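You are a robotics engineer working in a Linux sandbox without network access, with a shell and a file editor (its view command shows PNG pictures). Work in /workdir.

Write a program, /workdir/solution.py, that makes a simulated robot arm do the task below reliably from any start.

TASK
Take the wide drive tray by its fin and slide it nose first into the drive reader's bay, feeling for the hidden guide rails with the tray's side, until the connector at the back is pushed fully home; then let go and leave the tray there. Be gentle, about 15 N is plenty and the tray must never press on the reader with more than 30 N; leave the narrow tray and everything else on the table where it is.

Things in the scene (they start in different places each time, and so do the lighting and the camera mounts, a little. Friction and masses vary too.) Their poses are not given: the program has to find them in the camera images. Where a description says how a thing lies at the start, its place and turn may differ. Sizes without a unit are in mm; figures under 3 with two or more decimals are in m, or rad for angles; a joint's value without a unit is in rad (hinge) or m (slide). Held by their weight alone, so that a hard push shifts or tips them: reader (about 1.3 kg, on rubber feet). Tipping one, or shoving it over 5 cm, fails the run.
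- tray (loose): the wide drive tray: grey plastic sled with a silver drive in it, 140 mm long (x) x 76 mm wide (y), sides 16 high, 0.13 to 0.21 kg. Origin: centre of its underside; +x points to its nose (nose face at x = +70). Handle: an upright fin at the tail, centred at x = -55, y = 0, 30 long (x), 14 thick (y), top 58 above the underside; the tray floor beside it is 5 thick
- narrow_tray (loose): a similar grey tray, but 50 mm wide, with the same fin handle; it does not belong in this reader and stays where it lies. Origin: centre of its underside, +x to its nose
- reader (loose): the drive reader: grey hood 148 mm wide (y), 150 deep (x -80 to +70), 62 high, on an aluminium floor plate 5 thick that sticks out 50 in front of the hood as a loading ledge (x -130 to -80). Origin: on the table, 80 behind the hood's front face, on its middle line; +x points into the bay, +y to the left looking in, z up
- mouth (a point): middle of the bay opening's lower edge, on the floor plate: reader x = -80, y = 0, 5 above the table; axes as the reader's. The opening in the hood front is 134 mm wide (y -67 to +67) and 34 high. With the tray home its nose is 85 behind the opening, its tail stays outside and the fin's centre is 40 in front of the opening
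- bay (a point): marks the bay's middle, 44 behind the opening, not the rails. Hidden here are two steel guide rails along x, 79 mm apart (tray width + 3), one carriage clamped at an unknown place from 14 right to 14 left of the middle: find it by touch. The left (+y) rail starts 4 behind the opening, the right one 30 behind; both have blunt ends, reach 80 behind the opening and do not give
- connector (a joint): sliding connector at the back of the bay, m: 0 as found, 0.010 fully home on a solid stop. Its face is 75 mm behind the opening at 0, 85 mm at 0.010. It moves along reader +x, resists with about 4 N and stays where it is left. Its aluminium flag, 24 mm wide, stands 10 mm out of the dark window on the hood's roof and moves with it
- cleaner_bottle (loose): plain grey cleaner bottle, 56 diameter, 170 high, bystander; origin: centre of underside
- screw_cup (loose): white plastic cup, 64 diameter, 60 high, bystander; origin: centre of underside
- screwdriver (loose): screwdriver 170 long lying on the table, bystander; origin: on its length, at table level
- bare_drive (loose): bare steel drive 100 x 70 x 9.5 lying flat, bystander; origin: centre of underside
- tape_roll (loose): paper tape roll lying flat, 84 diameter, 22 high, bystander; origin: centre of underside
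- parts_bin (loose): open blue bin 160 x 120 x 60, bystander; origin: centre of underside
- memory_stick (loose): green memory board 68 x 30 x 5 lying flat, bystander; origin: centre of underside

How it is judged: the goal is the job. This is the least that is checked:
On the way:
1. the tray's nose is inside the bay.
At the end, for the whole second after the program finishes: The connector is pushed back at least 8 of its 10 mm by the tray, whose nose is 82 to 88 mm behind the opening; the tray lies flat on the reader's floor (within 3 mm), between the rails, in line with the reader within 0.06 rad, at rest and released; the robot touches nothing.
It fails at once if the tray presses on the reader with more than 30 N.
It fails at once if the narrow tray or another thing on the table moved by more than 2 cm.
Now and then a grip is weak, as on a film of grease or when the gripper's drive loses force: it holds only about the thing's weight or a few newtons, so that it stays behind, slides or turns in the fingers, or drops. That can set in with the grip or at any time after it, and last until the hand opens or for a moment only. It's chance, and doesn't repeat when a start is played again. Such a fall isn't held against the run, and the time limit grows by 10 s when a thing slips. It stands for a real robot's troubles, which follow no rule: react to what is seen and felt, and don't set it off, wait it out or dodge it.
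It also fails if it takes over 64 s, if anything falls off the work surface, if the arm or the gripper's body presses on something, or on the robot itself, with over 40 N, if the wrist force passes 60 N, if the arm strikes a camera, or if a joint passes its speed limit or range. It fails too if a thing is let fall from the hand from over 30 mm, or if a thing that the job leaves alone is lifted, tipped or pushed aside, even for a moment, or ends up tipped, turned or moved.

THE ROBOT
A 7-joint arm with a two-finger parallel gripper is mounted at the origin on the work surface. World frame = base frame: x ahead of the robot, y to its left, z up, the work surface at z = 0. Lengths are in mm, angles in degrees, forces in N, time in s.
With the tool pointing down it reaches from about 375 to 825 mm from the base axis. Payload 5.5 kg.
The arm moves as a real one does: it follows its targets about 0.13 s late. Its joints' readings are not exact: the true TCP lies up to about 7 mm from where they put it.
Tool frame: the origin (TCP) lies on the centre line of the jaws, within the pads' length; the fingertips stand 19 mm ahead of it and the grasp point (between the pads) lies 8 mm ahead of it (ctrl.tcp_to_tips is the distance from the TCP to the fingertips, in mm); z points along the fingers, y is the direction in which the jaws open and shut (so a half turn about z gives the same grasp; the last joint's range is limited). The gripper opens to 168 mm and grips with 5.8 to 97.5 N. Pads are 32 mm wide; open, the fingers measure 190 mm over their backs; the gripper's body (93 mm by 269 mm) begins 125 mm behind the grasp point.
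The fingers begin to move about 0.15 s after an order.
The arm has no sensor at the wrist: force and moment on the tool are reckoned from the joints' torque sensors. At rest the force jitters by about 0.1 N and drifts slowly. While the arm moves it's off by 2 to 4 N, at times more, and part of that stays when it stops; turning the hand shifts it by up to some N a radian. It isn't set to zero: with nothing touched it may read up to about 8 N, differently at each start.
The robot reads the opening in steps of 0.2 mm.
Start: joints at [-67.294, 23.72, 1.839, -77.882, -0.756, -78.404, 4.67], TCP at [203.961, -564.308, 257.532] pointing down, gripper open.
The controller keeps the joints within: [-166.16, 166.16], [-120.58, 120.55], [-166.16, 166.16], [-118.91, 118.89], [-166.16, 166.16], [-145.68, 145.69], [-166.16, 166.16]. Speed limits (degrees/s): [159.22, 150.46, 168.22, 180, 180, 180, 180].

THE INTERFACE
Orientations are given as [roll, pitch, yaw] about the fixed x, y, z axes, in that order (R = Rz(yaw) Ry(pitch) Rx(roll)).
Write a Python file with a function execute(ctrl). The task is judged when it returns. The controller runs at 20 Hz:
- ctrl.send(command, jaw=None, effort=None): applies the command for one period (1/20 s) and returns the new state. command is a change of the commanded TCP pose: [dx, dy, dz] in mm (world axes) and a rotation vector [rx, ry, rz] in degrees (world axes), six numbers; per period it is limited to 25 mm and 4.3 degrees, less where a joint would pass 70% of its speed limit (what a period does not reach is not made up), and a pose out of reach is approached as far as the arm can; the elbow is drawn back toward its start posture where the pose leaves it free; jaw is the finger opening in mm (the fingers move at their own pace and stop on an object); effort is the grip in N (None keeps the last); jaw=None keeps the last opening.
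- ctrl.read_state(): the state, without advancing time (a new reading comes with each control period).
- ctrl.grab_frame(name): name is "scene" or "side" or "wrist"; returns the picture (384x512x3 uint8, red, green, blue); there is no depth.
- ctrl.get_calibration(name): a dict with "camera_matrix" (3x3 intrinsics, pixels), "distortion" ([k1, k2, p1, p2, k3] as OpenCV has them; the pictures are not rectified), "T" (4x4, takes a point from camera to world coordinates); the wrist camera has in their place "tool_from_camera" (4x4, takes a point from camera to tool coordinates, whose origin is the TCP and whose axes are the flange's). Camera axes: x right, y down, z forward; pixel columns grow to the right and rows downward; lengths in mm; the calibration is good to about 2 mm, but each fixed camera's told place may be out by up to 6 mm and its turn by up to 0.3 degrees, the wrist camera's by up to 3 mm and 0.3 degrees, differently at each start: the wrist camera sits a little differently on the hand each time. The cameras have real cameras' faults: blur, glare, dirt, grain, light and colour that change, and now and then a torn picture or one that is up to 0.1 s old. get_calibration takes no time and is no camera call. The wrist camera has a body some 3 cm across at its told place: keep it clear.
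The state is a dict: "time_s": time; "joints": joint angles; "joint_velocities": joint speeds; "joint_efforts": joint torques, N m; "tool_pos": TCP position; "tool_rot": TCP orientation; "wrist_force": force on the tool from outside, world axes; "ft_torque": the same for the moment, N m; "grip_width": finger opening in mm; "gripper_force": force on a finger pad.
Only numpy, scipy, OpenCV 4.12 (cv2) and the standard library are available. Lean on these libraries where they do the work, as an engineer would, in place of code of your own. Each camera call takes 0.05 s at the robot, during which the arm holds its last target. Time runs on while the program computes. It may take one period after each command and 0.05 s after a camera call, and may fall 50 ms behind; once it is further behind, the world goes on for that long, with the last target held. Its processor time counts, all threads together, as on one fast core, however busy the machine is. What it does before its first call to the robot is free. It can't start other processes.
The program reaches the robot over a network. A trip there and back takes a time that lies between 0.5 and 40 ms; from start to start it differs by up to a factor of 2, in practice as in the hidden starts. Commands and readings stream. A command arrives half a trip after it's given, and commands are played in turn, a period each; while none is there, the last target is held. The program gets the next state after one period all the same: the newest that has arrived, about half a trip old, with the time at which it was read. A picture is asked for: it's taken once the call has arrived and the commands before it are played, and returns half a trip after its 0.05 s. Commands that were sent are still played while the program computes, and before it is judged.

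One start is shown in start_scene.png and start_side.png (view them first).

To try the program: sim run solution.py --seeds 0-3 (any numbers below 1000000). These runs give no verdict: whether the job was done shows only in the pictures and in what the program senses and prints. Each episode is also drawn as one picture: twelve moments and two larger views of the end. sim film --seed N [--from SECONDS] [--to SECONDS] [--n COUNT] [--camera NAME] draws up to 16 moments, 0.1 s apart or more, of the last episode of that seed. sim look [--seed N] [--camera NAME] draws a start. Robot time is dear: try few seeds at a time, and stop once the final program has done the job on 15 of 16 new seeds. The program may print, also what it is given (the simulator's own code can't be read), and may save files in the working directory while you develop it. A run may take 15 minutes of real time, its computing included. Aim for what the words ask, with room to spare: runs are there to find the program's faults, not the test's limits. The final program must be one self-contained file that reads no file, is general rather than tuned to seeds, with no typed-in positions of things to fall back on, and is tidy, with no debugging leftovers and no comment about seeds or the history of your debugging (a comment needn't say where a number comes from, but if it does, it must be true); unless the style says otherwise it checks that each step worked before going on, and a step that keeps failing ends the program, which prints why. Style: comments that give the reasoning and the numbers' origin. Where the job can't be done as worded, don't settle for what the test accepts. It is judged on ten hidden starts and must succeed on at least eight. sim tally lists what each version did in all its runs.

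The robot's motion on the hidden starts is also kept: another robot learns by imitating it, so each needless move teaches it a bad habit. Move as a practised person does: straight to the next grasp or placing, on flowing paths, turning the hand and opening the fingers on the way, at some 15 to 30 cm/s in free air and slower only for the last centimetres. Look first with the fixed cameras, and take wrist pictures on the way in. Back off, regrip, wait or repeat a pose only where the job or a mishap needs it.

View /workdir/start_scene.png

View /workdir/start_side.png

```bash
cd /workdir; ls -la; sim --help; sim run --help; sim look --help; sim film --help; nproc; python -V; pip list 2>/dev/null
```

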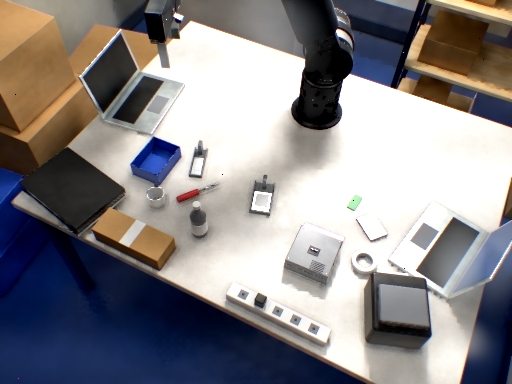

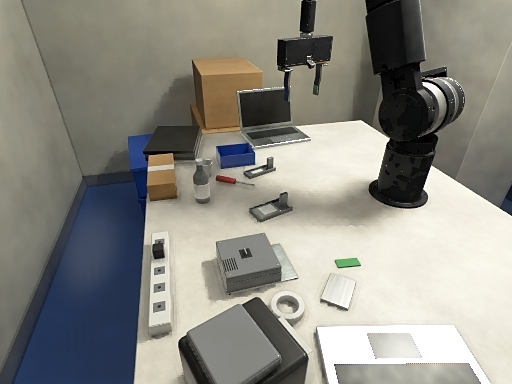

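```text
total 460
drwxr-xr-x  3 agent agent   4096 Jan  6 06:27 .
drwxr-xr-x 23 root  root    4096 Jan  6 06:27 ..
drwxr-xr-x  2 agent agent   4096 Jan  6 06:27 pics
-rw-r--r--  1 agent agent 226220 Jan  1  1970 start_scene.png
-rw-r--r--  1 agent agent 226110 Jan  1  1970 start_side.png
usage: sim [-h] {run,look,film,tally} ...

positional arguments:
  {run,look,film,tally}

options:
  -h, --help            show this help message and exit
usage: sim run [-h] [--seeds SEEDS] [--film] program

positional arguments:
  program

options:
  -h, --help     show this help message and exit
  --seeds SEEDS
  --film
usage: sim look [-h] [--seed SEED] [--camera CAMERA]

options:
  -h, --help       show this help message and exit
  --seed SEED
  --camera CAMERA
usage: sim film [-h] [--seed SEED] [--from START] [--to STOP] [--n N]
                [--camera CAMERA]

options:
  -h, --help       show this help message and exit
  --seed SEED
  --from START
  --to STOP
  --n N
  --camera CAMERA
4
Python 3.13.15
```

```bash
cd /workdir; mkdir -p dev data; cat > dev/grab.py <<'E'
import numpy as np, cv2, pickle, time, os
def execute(ctrl):
    d={}
    d['state']=ctrl.read_state()
    for n in ('scene','side','wrist'):
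        d['cal_'+n]=ctrl.get_calibration(n)
        d[n]=[ctrl.grab_frame(n) for _ in range(3)]
    print(d['state']); print([d['cal_'+n] for n in ('scene','side','wrist')]); print(dir(ctrl), ctrl.tcp_to_tips, os.getcwd())
    k=len([f for f in os.listdir('/workdir/data') if f.startswith('g')])
    pickle.dump(d,open('/workdir/data/g%d.pkl'%k,'wb'))
E
time sim run dev/grab.py --seeds 0-0; ls pics data; sim look --seed 1; ls pics
```

```text
seed 0: ran (1.86 s)
  peaks (forces smoothed over 0.04 s; joint_speed as a share of its limit): {'wrist_N': 0.08, 'joint_speed': 0.0}
  printed:
    {'time_s': 0.0, 'joints': array([-67.29395943,  23.75287058,   1.84223643, -77.90800798,
            -0.75197137, -78.40350908,   4.66971849]), 'joint_velocities': array([-0.12028101, -0.05157344, -0.08847097, -0.03090875,  0.04797868,
            0.24526643,  0.0303508 ]), 'joint_efforts': array([ -1.78282694, -92.60383573,  -5.33967979,  37.65576812,
            -2.81861468,   0.53558275,   0.11910027]), 'tool_pos': array([ 203.91002734, -564.03828933,  257.00250122]), 'tool_rot': array([-1.79998841e+02,  5.27478968e-02, -7.01255547e+01]), 'wrist_force': array([ 2.03455485,  2.50845129, -4.11222346]), 'ft_torque': array([ 0.40974658, -0.15462735,  0.10674791]), 'gripper_force': 0.0, 'grip_width': 167.62000000000003}
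    [{'camera_matrix': array([[486.56,   0.  , 249.1 ],
           [  0.  , 486.56, 198.3 ],
           [  0.  ,   0.  ,   1.  ]]), 'distortion': array([0.0151, 0.    , 0.    , 0.    , 0.    ]), 'T': array([[-4.34081942e-01,  7.32540068e-01, -5.24364298e-01,
             1.47920243e+03],
           [ 9.00844706e-01,  3.57604952e-01, -2.46165622e-01,
             4.02724217e+02],
           [ 7.18908808e-03, -5.79226853e-01, -8.15134694e-01,
             1.45530129e+03],
           [ 0.00000000e+00,  0.00000000e+00,  0.00000000e+00,
             1.00000000e+00]])}, {'camera_matrix': array([[319.6 ,   0.  , 256.78],
           [  0.  , 319.6 , 198.7 ],
           [  0.  ,   0.  ,   1.  ]]), 'distortion': array([0.0338, 0.    , 0.    , 0.    , 0.    ]), 'T': array([[-9.72126013e-01,  1.14417177e-01, -2.04645363e-01,
             8.17350787e+02],
           [ 2.33789414e-01,  5.38965660e-01, -8.09233296e-01,
             8.79868901e+02],
           [ 1.77066338e-02, -8.34520657e-01, -5.50692063e-01,
             6.66256436e+02],
           [ 0.00000000e+00,  0.00000000e+00,  0.00000000e+00,
             1.00000000e+00]])}, {'camera_matrix': array([[309.88 ,   0.   , 263.3  ],
           [  0.   , 309.456, 194.42 ],
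           [  0.   ,   0.   ,   1.   ]]), 'distortion': array([-0.05678,  0.06827, -0.00022,  0.00083, -0.02181]), 'tool_from_camera': array([[ 4.38153882e-04, -9.81532604e-01, -1.91294423e-01,
             6.79349978e+01],
           [ 9.99999319e-01,  2.23118907e-04,  1.14564292e-03,
            -1.15550063e-01],
           [-1.08180448e-03, -1.91294795e-01,  9.81532033e-01,
            -2.19345746e+02],
           [ 0.00000000e+00,  0.00000000e+00,  0.00000000e+00,
             1.00000000e+00]])}]
    ['PlanningError', '__class__', '__delattr__', '__dict__', '__dir__', '__doc__', '__eq__', '__format__', '__ge__', '__getattribute__', '__getstate__', '__gt__', '__hash__', '__init__', '__init_subclass__', '__le__', '__lt__', '__module__', '__ne__', '__new__', '__reduce__', '__reduce_ex__', '__repr__', '__setattr__', '__sizeof__', '__str__', '__subclasshook__', '__weakref__', 'get_calibration', 'grab_frame', 'read_state', 'send', 'tcp_to_tips'] 19.0 /workdir
1 run
data:
g0.pkl

pics:
picture: /workdir/pics/look_1.png
look_1.png

real	0m7.373s
user	0m0.039s
sys	0m0.004s
```

```bash
cd /workdir; sim run dev/grab.py --seeds 1-7 | grep -v '^ ' ; cat > dev/m.py <<'E'
import pickle,cv2,numpy as np
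np.set_printoptions(precision=3,suppress=True)
for n in ('scene','side','wrist'):
    ims=[]
    for k in range(8):
        d=pickle.load(open(f'data/g{k}.pkl','rb')); ims.append(d[n][0][...,::-1])
        c=d['cal_'+n]; T=c.get('T',c.get('tool_from_camera')); print(n,k,c['camera_matrix'][0],c['distortion'],T[:3,3],T[:3,2])
    cv2.imwrite(f'pics/m_{n}.png',np.vstack([np.hstack(ims[i:i+3] if i<6 else ims[6:]+[ims[0]*0]) for i in (0,3,6)]))
E
python dev/m.py
```

View /workdir/pics/m_scene.png

View /workdir/pics/m_side.png

View /workdir/pics/m_wrist.png

```text
seed 1: ran (1.9 s)
seed 2: ran (1.86 s)
seed 3: ran (1.92 s)
seed 4: ran (1.9 s)
seed 5: ran (1.85 s)
seed 6: ran (1.91 s)
seed 7: ran (1.89 s)
7 run
scene 0 [486.56   0.   249.1 ] [0.015 0.    0.    0.    0.   ] [1479.202  402.724 1455.301] [-0.524 -0.246 -0.815]
scene 1 [486.56   0.   249.1 ] [0.015 0.    0.    0.    0.   ] [1481.996  381.31  1416.927] [-0.533 -0.234 -0.813]
scene 2 [486.56   0.   249.1 ] [0.015 0.    0.    0.    0.   ] [1498.511  408.881 1441.071] [-0.524 -0.257 -0.812]
scene 3 [486.56   0.   249.1 ] [0.015 0.    0.    0.    0.   ] [1497.735  393.44  1442.345] [-0.524 -0.252 -0.813]
scene 4 [486.56   0.   249.1 ] [0.015 0.    0.    0.    0.   ] [1495.306  418.523 1441.986] [-0.539 -0.249 -0.805]
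scene 5 [486.56   0.   249.1 ] [0.015 0.    0.    0.    0.   ] [1485.534  390.519 1441.175] [-0.523 -0.252 -0.814]
scene 6 [486.56   0.   249.1 ] [0.015 0.    0.    0.    0.   ] [1480.865  396.926 1447.842] [-0.523 -0.243 -0.817]
scene 7 [486.56   0.   249.1 ] [0.015 0.    0.    0.    0.   ] [1473.451  385.543 1416.266] [-0.527 -0.252 -0.812]
side 0 [319.6    0.   256.78] [0.034 0.    0.    0.    0.   ] [817.351 879.869 666.256] [-0.205 -0.809 -0.551]
side 1 [319.6    0.   256.78] [0.034 0.    0.    0.    0.   ] [816.917 894.198 680.675] [-0.207 -0.804 -0.558]
side 2 [319.6    0.   256.78] [0.034 0.    0.    0.    0.   ] [813.191 898.129 702.431] [-0.182 -0.803 -0.567]
side 3 [319.6    0.   256.78] [0.034 0.    0.    0.    0.   ] [796.897 903.723 666.952] [-0.199 -0.825 -0.529]
side 4 [319.6    0.   256.78] [0.034 0.    0.    0.    0.   ] [832.551 867.055 695.218] [-0.235 -0.794 -0.561]
side 5 [319.6    0.   256.78] [0.034 0.    0.    0.    0.   ] [799.943 890.887 686.12 ] [-0.197 -0.814 -0.547]
side 6 [319.6    0.   256.78] [0.034 0.    0.    0.    0.   ] [817.503 880.431 679.518] [-0.221 -0.812 -0.54 ]
side 7 [319.6    0.   256.78] [0.034 0.    0.    0.    0.   ] [798.91  875.61  686.692] [-0.203 -0.792 -0.576]
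wrist 0 [309.88   0.   263.3 ] [-0.057  0.068 -0.     0.001 -0.022] [  67.935   -0.116 -219.346] [-0.191  0.001  0.982]
wrist 1 [309.88   0.   263.3 ] [-0.057  0.068 -0.     0.001 -0.022] [  67.935   -0.115 -219.347] [-0.191  0.001  0.982]
wrist 2 [309.88   0.   263.3 ] [-0.057  0.068 -0.     0.001 -0.022] [  67.934   -0.116 -219.347] [-0.191  0.001  0.982]
wrist 3 [309.88   0.   263.3 ] [-0.057  0.068 -0.     0.001 -0.022] [  67.934   -0.116 -219.347] [-0.191  0.001  0.982]
wrist 4 [309.88   0.   263.3 ] [-0.057  0.068 -0.     0.001 -0.022] [  67.935   -0.114 -219.347] [-0.191  0.001  0.982]
wrist 5 [309.88   0.   263.3 ] [-0.057  0.068 -0.     0.001 -0.022] [  67.934   -0.116 -219.347] [-0.191  0.001  0.982]
wrist 6 [309.88   0.   263.3 ] [-0.057  0.068 -0.     0.001 -0.022] [  67.935   -0.115 -219.347] [-0.191  0.001  0.982]
wrist 7 [309.88   0.   263.3 ] [-0.057  0.068 -0.     0.001 -0.022] [  67.935   -0.113 -219.349] [-0.191  0.001  0.982]
```

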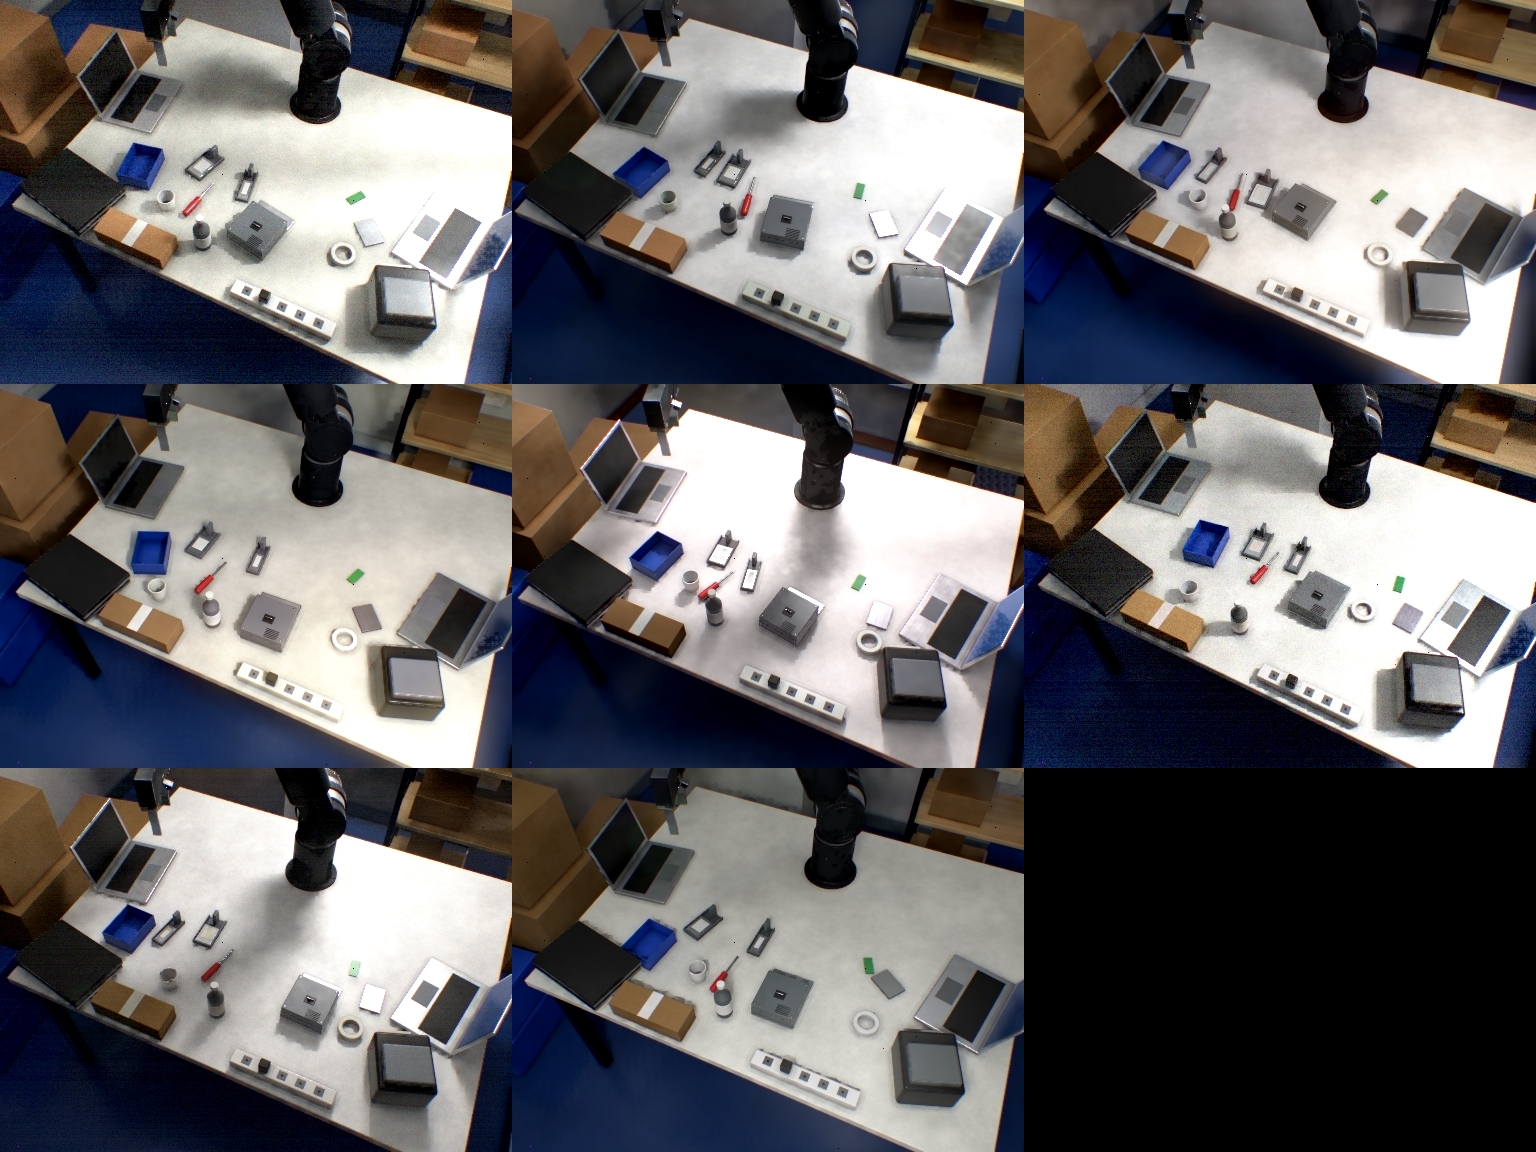

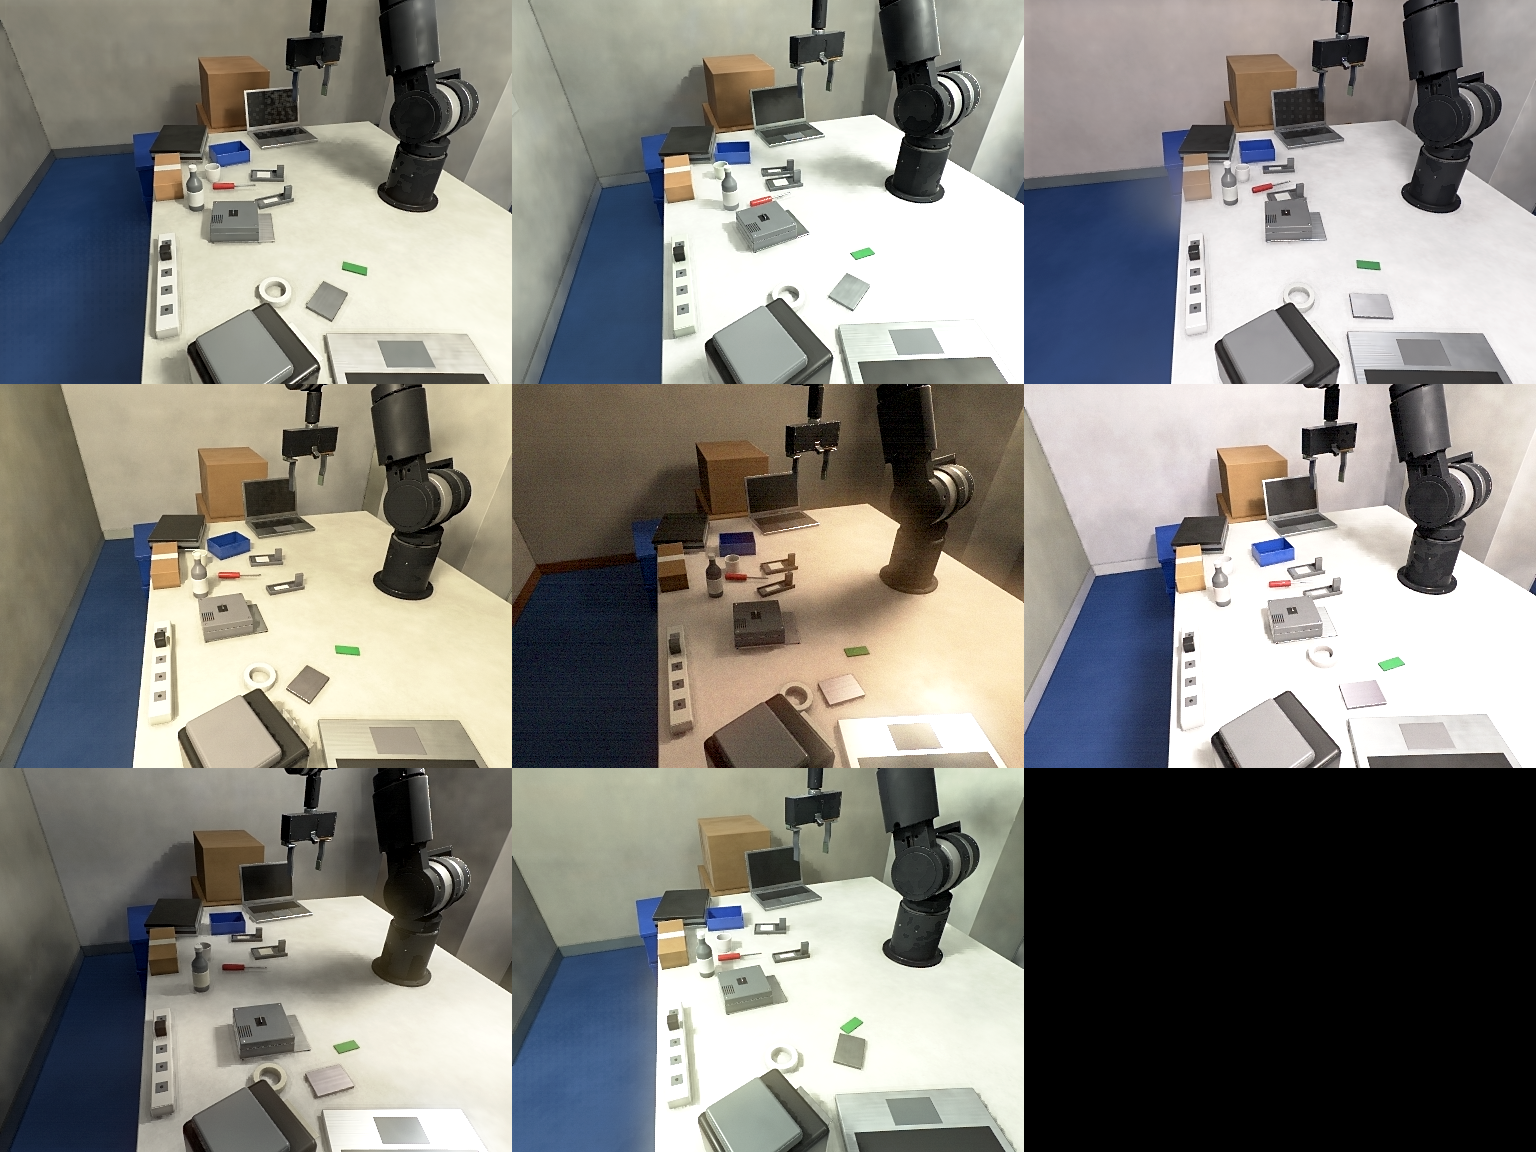

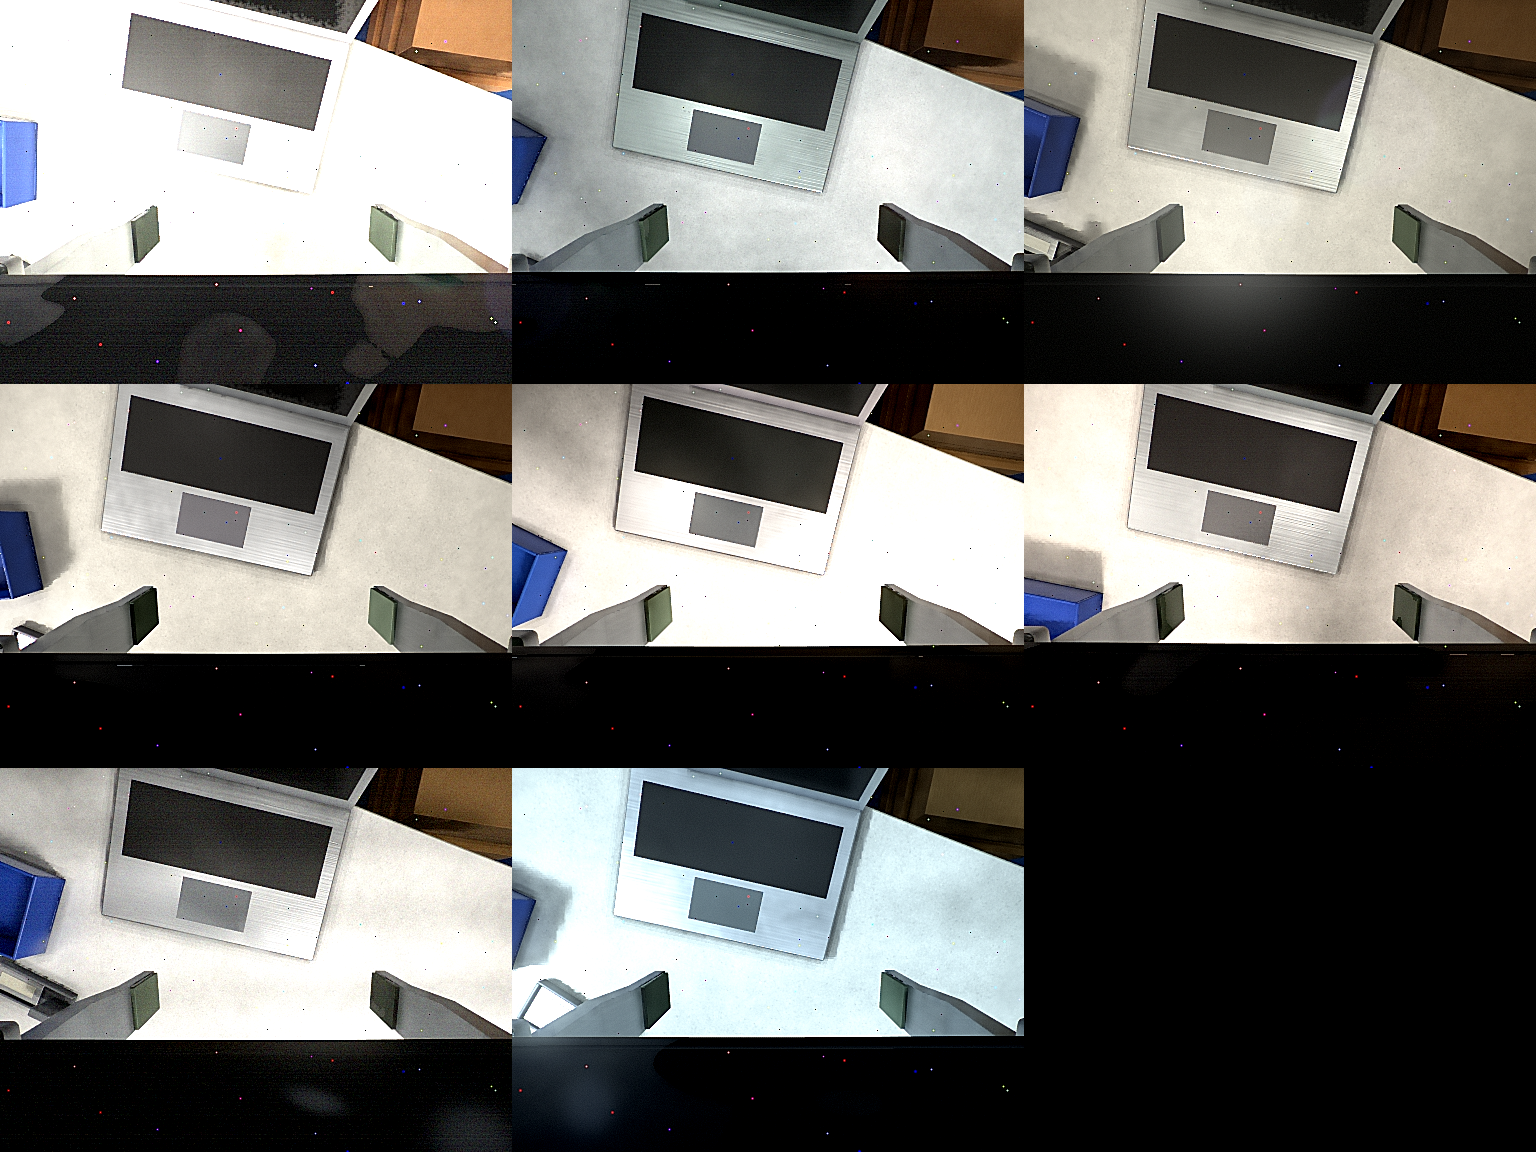

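```bash
cd /workdir; cat > dev/top.py <<'E'
import pickle,cv2,numpy as np,sys
def proj(c,P):
    T=np.linalg.inv(c['T']); Q=P@T[:3,:3].T+T[:3,3]
    return cv2.projectPoints(Q.reshape(-1,3),np.zeros(3),np.zeros(3),c['camera_matrix'],c['distortion'])[0].reshape(P.shape[:-1]+(2,))
xs=np.arange(250,900,1.3);ys=np.arange(-550,400,1.3)
Y,X=np.meshgrid(ys,xs)
ims=[]
for k in range(8):
    d=pickle.load(open(f'data/g{k}.pkl','rb'))
    uv=proj(d['cal_scene'],np.dstack([X,Y,X*0+10])).astype('f4')
    im=cv2.remap(d['scene'][0][...,::-1].copy(),uv,None,cv2.INTER_CUBIC)
    for x in range(300,900,100): cv2.putText(im,str(x),(0,int((x-250)/1.3)),0,.4,(0,0,255))
    for y in range(-500,400,100): cv2.putText(im,'|'+str(y),(int((y+550)/1.3),10),0,.4,(0,0,255))
    ims.append(im)
cv2.imwrite('pics/top.png',np.vstack([np.hstack(ims[i:i+2]) for i in (0,2,4,6)]))
E
python dev/top.py
```

View /workdir/pics/top.png

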